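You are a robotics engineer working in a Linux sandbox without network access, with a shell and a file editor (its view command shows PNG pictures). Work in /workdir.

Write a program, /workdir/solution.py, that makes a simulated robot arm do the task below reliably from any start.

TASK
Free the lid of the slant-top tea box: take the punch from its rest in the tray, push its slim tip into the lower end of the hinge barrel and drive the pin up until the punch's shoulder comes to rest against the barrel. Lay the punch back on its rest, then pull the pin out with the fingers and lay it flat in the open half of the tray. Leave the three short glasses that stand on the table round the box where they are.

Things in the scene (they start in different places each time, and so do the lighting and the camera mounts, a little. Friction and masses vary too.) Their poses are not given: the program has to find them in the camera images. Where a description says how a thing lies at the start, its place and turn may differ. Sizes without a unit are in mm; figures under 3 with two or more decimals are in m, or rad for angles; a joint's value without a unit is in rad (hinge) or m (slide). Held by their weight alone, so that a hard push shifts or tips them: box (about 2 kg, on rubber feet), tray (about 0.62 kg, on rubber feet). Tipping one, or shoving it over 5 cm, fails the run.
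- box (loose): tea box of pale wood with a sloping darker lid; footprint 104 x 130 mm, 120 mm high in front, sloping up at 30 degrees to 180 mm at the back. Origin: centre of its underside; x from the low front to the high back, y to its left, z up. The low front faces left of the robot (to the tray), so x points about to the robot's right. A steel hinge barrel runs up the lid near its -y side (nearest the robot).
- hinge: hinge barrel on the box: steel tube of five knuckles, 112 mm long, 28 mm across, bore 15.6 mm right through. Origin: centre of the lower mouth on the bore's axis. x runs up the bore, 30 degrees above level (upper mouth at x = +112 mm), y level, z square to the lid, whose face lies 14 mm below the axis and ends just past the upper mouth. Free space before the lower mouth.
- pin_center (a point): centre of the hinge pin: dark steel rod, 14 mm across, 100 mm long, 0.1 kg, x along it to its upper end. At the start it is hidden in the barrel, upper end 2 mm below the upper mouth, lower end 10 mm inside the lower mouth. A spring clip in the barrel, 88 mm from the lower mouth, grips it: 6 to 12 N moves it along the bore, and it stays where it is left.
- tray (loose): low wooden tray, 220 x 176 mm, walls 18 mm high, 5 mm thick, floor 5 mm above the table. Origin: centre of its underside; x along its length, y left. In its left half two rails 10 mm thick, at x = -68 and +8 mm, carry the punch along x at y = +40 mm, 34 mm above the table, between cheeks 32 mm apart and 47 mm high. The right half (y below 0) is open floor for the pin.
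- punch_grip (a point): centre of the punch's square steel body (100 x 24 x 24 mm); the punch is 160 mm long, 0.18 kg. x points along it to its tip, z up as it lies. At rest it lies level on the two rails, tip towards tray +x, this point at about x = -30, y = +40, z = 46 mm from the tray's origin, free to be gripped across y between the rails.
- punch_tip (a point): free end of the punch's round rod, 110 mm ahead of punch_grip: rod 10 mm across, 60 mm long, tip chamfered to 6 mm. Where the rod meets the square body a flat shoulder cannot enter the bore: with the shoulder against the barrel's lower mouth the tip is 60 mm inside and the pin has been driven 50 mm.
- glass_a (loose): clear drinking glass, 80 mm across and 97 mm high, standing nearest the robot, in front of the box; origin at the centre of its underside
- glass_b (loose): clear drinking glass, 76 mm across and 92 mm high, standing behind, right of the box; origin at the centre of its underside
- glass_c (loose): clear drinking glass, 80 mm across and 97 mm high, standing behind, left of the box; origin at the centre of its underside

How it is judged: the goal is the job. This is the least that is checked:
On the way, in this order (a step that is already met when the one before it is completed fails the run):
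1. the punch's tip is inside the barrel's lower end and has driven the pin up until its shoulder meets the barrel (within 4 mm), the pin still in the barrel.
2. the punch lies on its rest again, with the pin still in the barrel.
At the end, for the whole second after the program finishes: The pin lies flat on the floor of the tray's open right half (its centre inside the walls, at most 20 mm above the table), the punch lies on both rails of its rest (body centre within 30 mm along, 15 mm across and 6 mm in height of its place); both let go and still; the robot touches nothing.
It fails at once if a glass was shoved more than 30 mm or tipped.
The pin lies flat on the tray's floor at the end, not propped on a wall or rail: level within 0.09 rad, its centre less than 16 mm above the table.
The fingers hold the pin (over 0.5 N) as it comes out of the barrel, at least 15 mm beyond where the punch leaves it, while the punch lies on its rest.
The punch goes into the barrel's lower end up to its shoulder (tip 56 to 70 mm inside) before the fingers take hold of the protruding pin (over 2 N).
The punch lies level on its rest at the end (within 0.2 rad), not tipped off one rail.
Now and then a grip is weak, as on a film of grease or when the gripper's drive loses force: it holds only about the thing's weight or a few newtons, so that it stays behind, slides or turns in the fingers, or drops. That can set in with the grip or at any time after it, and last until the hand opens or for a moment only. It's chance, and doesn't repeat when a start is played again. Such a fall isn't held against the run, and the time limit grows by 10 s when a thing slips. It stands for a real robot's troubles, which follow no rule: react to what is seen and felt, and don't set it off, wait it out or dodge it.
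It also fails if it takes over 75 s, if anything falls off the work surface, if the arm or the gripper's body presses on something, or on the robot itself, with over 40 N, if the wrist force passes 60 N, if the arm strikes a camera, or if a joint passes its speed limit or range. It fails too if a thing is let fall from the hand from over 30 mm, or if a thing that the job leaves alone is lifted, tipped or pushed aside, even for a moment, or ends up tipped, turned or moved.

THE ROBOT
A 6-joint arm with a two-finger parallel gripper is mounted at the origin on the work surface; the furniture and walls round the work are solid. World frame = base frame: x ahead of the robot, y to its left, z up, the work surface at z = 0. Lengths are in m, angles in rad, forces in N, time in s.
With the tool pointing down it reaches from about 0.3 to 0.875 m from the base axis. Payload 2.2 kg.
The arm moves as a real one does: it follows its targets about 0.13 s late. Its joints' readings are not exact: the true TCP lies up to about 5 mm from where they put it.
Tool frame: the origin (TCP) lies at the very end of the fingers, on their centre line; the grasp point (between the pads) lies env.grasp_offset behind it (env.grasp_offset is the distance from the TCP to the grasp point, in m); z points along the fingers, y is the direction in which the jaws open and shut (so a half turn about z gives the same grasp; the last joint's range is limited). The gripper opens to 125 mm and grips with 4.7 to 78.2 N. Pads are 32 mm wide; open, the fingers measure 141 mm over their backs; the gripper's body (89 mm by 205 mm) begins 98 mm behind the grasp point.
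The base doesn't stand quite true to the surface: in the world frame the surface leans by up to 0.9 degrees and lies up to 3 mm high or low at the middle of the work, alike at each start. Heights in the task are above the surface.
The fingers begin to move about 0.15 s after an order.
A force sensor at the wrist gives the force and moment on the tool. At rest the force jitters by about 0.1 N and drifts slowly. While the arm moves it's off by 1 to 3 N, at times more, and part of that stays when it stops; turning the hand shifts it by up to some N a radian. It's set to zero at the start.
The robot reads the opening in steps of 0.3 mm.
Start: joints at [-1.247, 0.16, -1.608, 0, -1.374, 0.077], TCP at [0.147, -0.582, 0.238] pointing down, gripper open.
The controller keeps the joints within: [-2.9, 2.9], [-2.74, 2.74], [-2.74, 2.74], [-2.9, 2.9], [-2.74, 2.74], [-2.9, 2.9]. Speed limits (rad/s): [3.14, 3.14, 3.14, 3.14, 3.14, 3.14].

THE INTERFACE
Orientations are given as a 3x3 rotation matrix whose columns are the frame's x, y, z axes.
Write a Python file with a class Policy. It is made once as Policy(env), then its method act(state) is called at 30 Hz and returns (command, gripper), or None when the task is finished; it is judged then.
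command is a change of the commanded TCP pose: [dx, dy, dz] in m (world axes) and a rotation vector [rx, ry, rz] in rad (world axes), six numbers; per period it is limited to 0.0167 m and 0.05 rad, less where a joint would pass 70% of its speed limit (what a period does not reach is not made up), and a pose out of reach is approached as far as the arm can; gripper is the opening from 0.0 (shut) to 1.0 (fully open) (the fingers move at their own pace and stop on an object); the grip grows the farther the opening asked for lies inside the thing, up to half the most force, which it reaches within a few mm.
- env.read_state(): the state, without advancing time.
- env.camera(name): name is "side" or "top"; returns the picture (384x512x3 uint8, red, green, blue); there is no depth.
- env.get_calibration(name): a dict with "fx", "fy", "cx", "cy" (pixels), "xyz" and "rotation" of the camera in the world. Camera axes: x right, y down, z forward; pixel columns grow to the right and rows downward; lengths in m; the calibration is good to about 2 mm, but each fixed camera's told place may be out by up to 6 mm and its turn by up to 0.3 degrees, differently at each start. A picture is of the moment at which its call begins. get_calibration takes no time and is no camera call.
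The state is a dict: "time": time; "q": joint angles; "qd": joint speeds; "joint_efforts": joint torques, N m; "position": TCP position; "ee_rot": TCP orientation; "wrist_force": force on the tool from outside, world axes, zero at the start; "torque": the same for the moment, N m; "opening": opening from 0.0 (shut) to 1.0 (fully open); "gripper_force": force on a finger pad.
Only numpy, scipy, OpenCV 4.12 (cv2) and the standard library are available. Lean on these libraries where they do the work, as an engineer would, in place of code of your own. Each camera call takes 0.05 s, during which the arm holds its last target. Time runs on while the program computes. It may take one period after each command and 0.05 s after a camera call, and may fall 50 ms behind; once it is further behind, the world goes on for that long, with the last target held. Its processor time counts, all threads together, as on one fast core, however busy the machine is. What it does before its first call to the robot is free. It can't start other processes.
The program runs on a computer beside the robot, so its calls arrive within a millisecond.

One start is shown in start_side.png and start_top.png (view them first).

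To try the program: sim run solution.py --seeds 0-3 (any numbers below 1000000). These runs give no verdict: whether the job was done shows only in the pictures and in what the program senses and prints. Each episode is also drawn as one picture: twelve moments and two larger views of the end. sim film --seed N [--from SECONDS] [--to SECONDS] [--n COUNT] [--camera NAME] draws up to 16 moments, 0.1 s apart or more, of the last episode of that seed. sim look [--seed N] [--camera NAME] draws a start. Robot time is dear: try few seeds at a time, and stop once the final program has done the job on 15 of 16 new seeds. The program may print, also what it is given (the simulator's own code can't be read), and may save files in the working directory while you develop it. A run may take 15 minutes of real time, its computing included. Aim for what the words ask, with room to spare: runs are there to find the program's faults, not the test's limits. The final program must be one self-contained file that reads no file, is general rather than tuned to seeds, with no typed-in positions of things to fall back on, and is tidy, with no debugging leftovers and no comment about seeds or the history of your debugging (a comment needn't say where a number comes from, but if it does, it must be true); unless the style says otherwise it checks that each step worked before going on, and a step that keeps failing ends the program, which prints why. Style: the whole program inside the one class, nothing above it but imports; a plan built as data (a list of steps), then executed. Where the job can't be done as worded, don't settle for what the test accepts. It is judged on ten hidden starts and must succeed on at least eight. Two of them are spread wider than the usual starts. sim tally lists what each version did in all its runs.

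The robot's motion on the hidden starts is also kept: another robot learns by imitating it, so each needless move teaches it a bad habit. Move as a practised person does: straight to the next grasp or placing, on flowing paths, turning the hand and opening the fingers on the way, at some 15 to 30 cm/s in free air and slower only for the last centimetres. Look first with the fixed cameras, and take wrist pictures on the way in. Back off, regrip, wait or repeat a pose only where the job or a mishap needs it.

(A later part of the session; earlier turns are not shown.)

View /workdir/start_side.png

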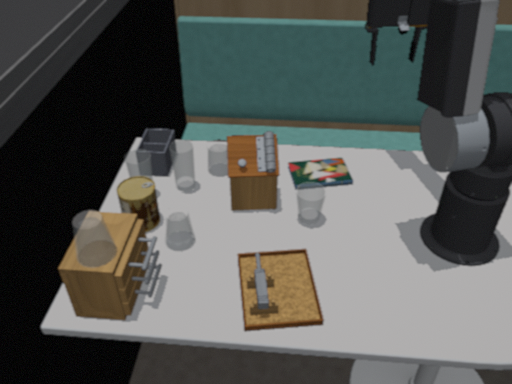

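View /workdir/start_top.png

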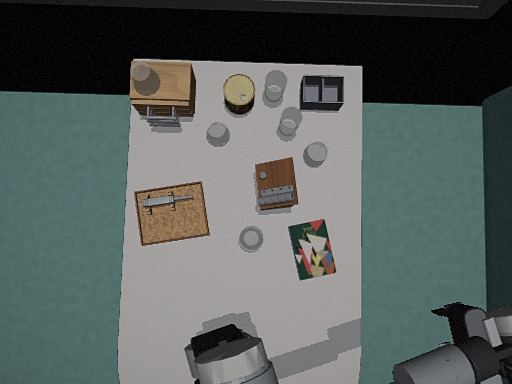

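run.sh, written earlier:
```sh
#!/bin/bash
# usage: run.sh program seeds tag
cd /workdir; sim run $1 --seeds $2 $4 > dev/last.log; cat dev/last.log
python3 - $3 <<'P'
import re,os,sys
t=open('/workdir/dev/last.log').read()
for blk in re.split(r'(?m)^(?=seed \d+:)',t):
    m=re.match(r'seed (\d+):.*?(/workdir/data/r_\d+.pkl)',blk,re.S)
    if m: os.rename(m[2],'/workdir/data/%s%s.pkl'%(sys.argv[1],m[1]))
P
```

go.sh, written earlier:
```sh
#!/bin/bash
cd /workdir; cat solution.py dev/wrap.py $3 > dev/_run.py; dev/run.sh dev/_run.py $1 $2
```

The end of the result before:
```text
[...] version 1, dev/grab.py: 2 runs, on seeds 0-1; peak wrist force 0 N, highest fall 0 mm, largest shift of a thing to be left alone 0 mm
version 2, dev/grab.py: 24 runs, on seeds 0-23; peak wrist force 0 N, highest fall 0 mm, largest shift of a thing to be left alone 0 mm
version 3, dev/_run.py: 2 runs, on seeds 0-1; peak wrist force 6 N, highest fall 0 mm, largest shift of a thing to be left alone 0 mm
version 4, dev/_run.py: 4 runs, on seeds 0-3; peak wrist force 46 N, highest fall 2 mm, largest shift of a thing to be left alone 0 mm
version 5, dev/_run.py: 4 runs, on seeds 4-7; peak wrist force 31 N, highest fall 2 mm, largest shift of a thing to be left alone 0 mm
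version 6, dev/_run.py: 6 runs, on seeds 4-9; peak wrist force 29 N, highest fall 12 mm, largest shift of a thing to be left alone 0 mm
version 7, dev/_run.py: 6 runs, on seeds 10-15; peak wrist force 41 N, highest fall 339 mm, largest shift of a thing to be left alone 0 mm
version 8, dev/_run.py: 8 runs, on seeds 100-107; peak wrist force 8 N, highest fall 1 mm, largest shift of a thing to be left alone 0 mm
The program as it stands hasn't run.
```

```bash
cd /workdir && ls dev data pics | head -150; cat dev/off.py; cat dev/go.sh; awk 'length>120{print FILENAME": "FNR": "length}' solution.py; python3 -m pyflakes solution.py 2>&1 | head
```

```text
data:
a0.pkl
a1.pkl
a2.pkl
a3.pkl
b4.pkl
b5.pkl
b6.pkl
b7.pkl
c4.pkl
c5.pkl
c6.pkl
c7.pkl
c8.pkl
c9.pkl
d10.pkl
d11.pkl
d12.pkl
d13.pkl
d14.pkl
d15.pkl
e100.pkl
e101.pkl
e102.pkl
e103.pkl
e104.pkl
e105.pkl
e106.pkl
e107.pkl
e1_0.pkl
e1_1.pkl
lock_0
lock_1
lock_2
lock_3
lock_4
lock_5
model.pkl
s0.pkl
s1.pkl
s10.pkl
s11.pkl
s12.pkl
s13.pkl
s14.pkl
s15.pkl
s16.pkl
s17.pkl
s18.pkl
s19.pkl
s2.pkl
s20.pkl
s21.pkl
s22.pkl
s23.pkl
s3.pkl
s4.pkl
s5.pkl
s6.pkl
s7.pkl
s8.pkl
s9.pkl

dev:
_run.py
a.txt
b.txt
chroma.py
common.py
dist.py
e1.py
ed.py
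fit.py
fit2.py
go.sh
grab.log
grab.py
hand.py
hand2.py
inj.py
last.log
lg.py
mk.py
modes.py
off.py
ov.py
probe.py
run.sh
show.py
so.py
traj.py
v1.py
wrap.py

pics:
film_28_0.png
film_28_1.png
film_32_0.png
film_32_1.png
film_32_2.png
film_32_3.png
film_36_4.png
film_36_5.png
film_36_6.png
film_36_7.png
film_42_4.png
film_42_5.png
film_42_6.png
film_42_7.png
film_42_8.png
film_42_9.png
film_48_10.png
film_48_11.png
film_48_12.png
film_48_13.png
film_48_14.png
film_48_15.png
film_56_100.png
film_56_101.png
film_56_102.png
film_56_103.png
film_56_104.png
film_56_105.png
film_56_106.png
film_56_107.png
m_side0.png
m_side1.png
m_top0.png
m_top1.png
part_0_11.png
z1.png
z2.png
import sys,time;sys.path.insert(0,'/workdir/dev');sys.path.insert(0,'/workdir')
from common import *
from solution import Policy
from types import SimpleNamespace as NS
np.set_printoptions(precision=1,suppress=True,linewidth=220)
class Env:
    def __init__(s,d): s.d=d
    def read_state(s): return s.d['state']
    def camera(s,n): return s.d[n][0]
    def get_calibration(s,n): return s.d[n+'_cal']
def policy(d):
    p=Policy(Env(d));next(p.survey());return p
def replay(name):
    r=pickle.load(open('/workdir/data/%s.pkl'%name,'rb'));S=r['shots']
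    p=policy(dict(state=S[0]['state'],top=[S[0]['image']],side=[S[1]['image']],top_cal=r['calibration']['top'],side_cal=r['calibration']['side']))
    return p,r
if __name__=='__main__':
    g,plane,X=pickle.load(open('/workdir/data/model.pkl','rb'))
    for s in range(24):
        t=time.process_time();p=policy(load(s));t=time.process_time()-t
        print(s,(p.vector(p.box)[[0,1,3]]-X[s][:3])*1000,(p.vector(p.tray)[[0,1,3]]-X[s][3:6])*1000,p.vector(np.linalg.inv(p.rest)@p.punch)[[0,1,3]]*1000,round(t,2))
def mk(s): return NS(**s,slopes={},masks={},carried=np.eye(4))
#!/bin/bash
cd /workdir; cat solution.py dev/wrap.py $3 > dev/_run.py; dev/run.sh dev/_run.py $1 $2
solution.py: 884: 122
```

View /workdir/pics/film_56_106.png

```bash
cd /workdir && cat dev/wrap.py dev/run.sh; cat > /tmp/s.py <<'E'
import sys;sys.path.insert(0,'/workdir/dev')
from off import *
p,r=replay('d11')
print(r.keys())
S=r['shots']
print([(s['name'],round(s['state']['time'],1)) for s in S])
p.register_hand([mk(S[2]),mk(S[3])])
for i in range(len(S)-1):
    if S[i]['name']=='top' and S[i+1]['name']=='side' and S[i]['state']['time']>18:
        t=time.process_time();pose,sc=p.scan(p.PIN,[mk(S[i]),mk(S[i+1])]);print(S[i]['state']['time'],S[i]['state']['position'],sc,None if pose is None else p.vector(pose)*1000,time.process_time()-t)
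g,plane,X=pickle.load(open('/workdir/data/model.pkl','rb'))
X=np.array([X[s][:6] for s in range(24)]);X[:,[2,5]]*=180/np.pi/1000
print(X.min(0)*1000,X.max(0)*1000)
E
python3 /tmp/s.py
```

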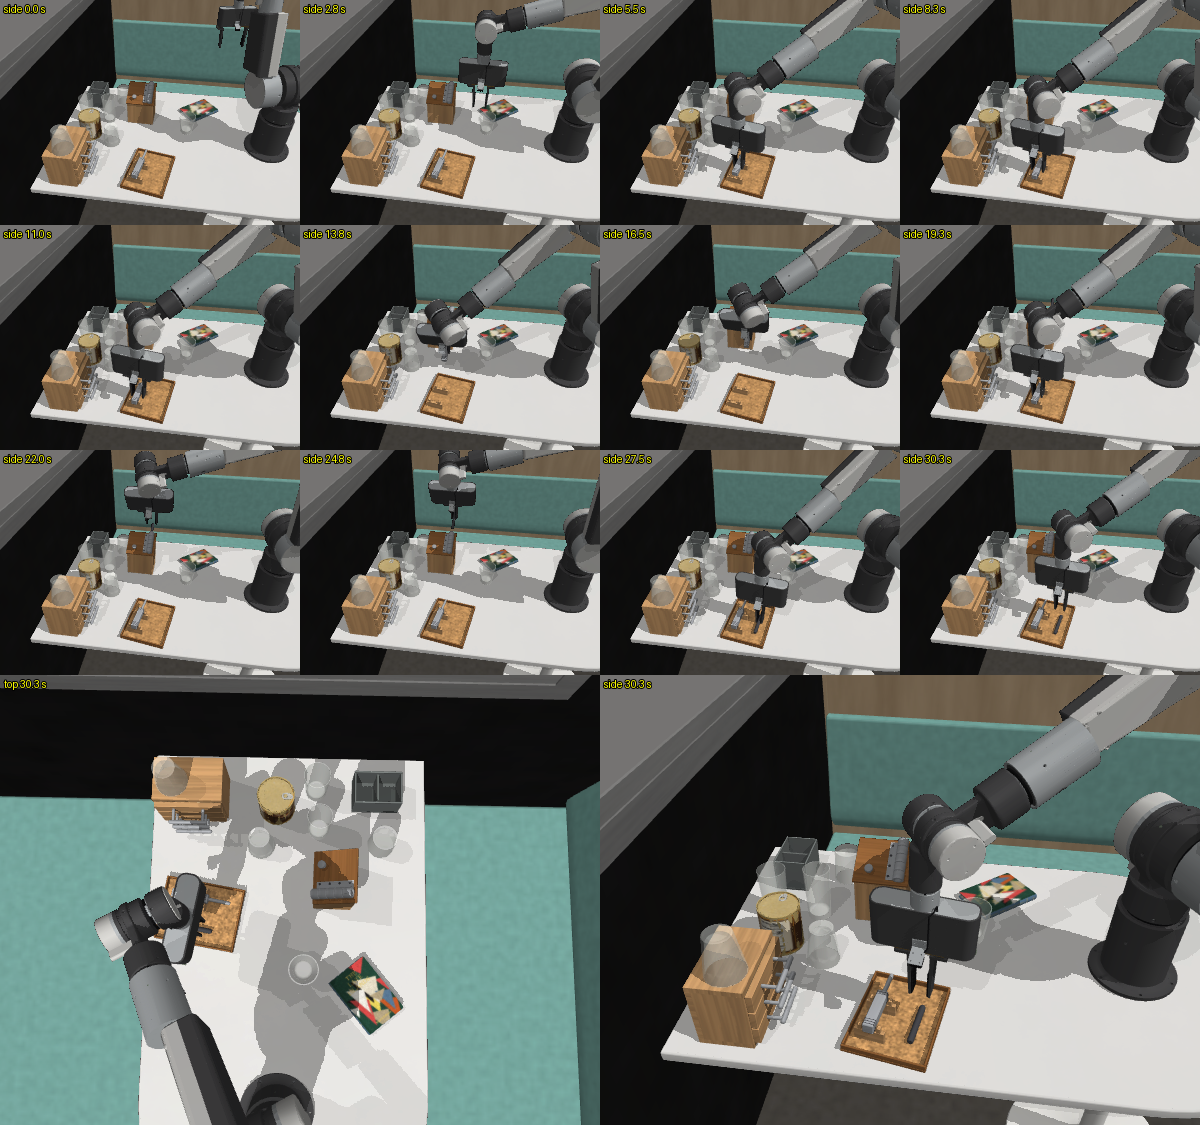

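```text

import pickle, time as _time
_Base = Policy
class Policy(_Base):
    def __init__(s, env):
        s.log=[];s.shots=[];s.tag='';s.done=False
        super().__init__(env)
        for st in s.plan:
            def mk(f,n):
                def g():
                    s.tag=n.replace(' the','').replace(' ','_');print('%.2f'%s.state['time'],n);return (yield from f())
                return g
            st['do']=mk(st['do'],st['name'])
    def dump(s):
        n='/workdir/data/r_%d.pkl'%_time.time_ns();print(n)
        keep={k:getattr(s,k,None) for k in('calibration','cameras','box','hinge','tray','rest','bed')}
        pickle.dump(dict(keep,log=s.log,shots=s.shots),open(n,'wb'))
    def inject(s): return None
    def act(s,st):
        t=_time.process_time()
        try: r=super().act(st)
        except Exception:
            import traceback;traceback.print_exc();print(traceback.format_exc());r=None
        s.log.append(dict(st,cp=s.goals[-1][:3,3].copy(),tag=s.tag,give=s.give.copy(),offset=s.offset.copy(),cpu=_time.process_time()-t,
            depth=s.tip_depth() if hasattr(s,'hinge') else 0,held=s.held and s.held.name))
        if r is None:
            s.tag='end';s.shoot('top','side');s.dump();return None
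        g=s.inject()
        return r if g is None else (r[0],g)
    def shoot(s,*names):
        o=super().shoot(*names)
        for x in o: s.shots.append(dict(name=x.name,state=x.state,image=x.image,tag=s.tag,offset=s.offset.copy(),in_hand=s.in_hand.copy(),held=s.held and s.held.name,box=getattr(s,'box',None)))
        return o
    def register_hand(s,shots):
        super().register_hand(shots);print('   offset',(s.offset*1000).round(1))
    def measure_protrusion(s,shots,*a):
        p=super().measure_protrusion(shots,*a);print('   protr %.1f expect %.1f'%(p*1000,s.tip_depth(shots[0].state)*1000-12));return p
    def refit_box(s,shot):
        b=super().refit_box(shot);print('   box',(s.vector(np.linalg.inv(s.box)@b)[[0,1,3]]*1000).round(1),end='');return b
    def locate(s,thing,shots,guess,*a,**k):
        o=super().locate(thing,shots,guess,*a,**k);print('   locate',thing.name,''.join(k),(s.vector(np.linalg.inv(guess)@o[0])[:5]*1000).round(1),round(float(o[1]),3));return o
#!/bin/bash
# usage: run.sh program seeds tag
cd /workdir; sim run $1 --seeds $2 $4 > dev/last.log; cat dev/last.log
python3 - $3 <<'P'
import re,os,sys
t=open('/workdir/dev/last.log').read()
for blk in re.split(r'(?m)^(?=seed \d+:)',t):
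    m=re.match(r'seed (\d+):.*?(/workdir/data/r_\d+.pkl)',blk,re.S)
    if m: os.rename(m[2],'/workdir/data/%s%s.pkl'%(sys.argv[1],m[1]))
P
dict_keys(['calibration', 'cameras', 'box', 'hinge', 'tray', 'rest', 'bed', 'log', 'shots'])
[('top', 0.0), ('side', 0.1), ('top', 3.7), ('side', 3.8), ('top', 6.8), ('side', 6.8), ('top', 8.0), ('top', 8.6), ('top', 9.3), ('top', 12.4), ('side', 12.4), ('top', 14.6), ('side', 14.7), ('top', 16.8), ('side', 16.9), ('top', 20.5), ('side', 20.6), ('top', 20.9), ('side', 20.9), ('top', 25.1), ('side', 25.2), ('top', 29.4), ('side', 29.4), ('top', 29.5), ('side', 29.5)]
20.5 [ 0.1 -0.6  0.2] 0.10882381096482277 [  529.2   198.2    44.5 -1549.1    40.      0. ] 0.596816333
20.8917 [ 0.1 -0.6  0.2] 0.10814104348421097 [  529.3   198.2    44.5 -1549.1    40.      0. ] 0.557466566
25.0917 [0.5 0.1 0.1] 0.027590036392211914 [  387.4   270.1     5.5 -2629.1     0.      0. ] 0.6588758549999998
29.3917 [0.4 0.2 0.1] 0.16767465323209763 [  450.9   273.2    10.8 -2681.6     0.      0. ] 0.6665861959999999
29.4917 [0.4 0.2 0.1] 0.16330747798085213 [  450.6   271.8    24.8 -2699.1   140.      0. ] 0.6639775090000004
[ 546.9 -135.2 -106.8  451.8  141.6 -101.4] [606.2 -77.  -74.9 569.4 263.6 -82. ]
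```

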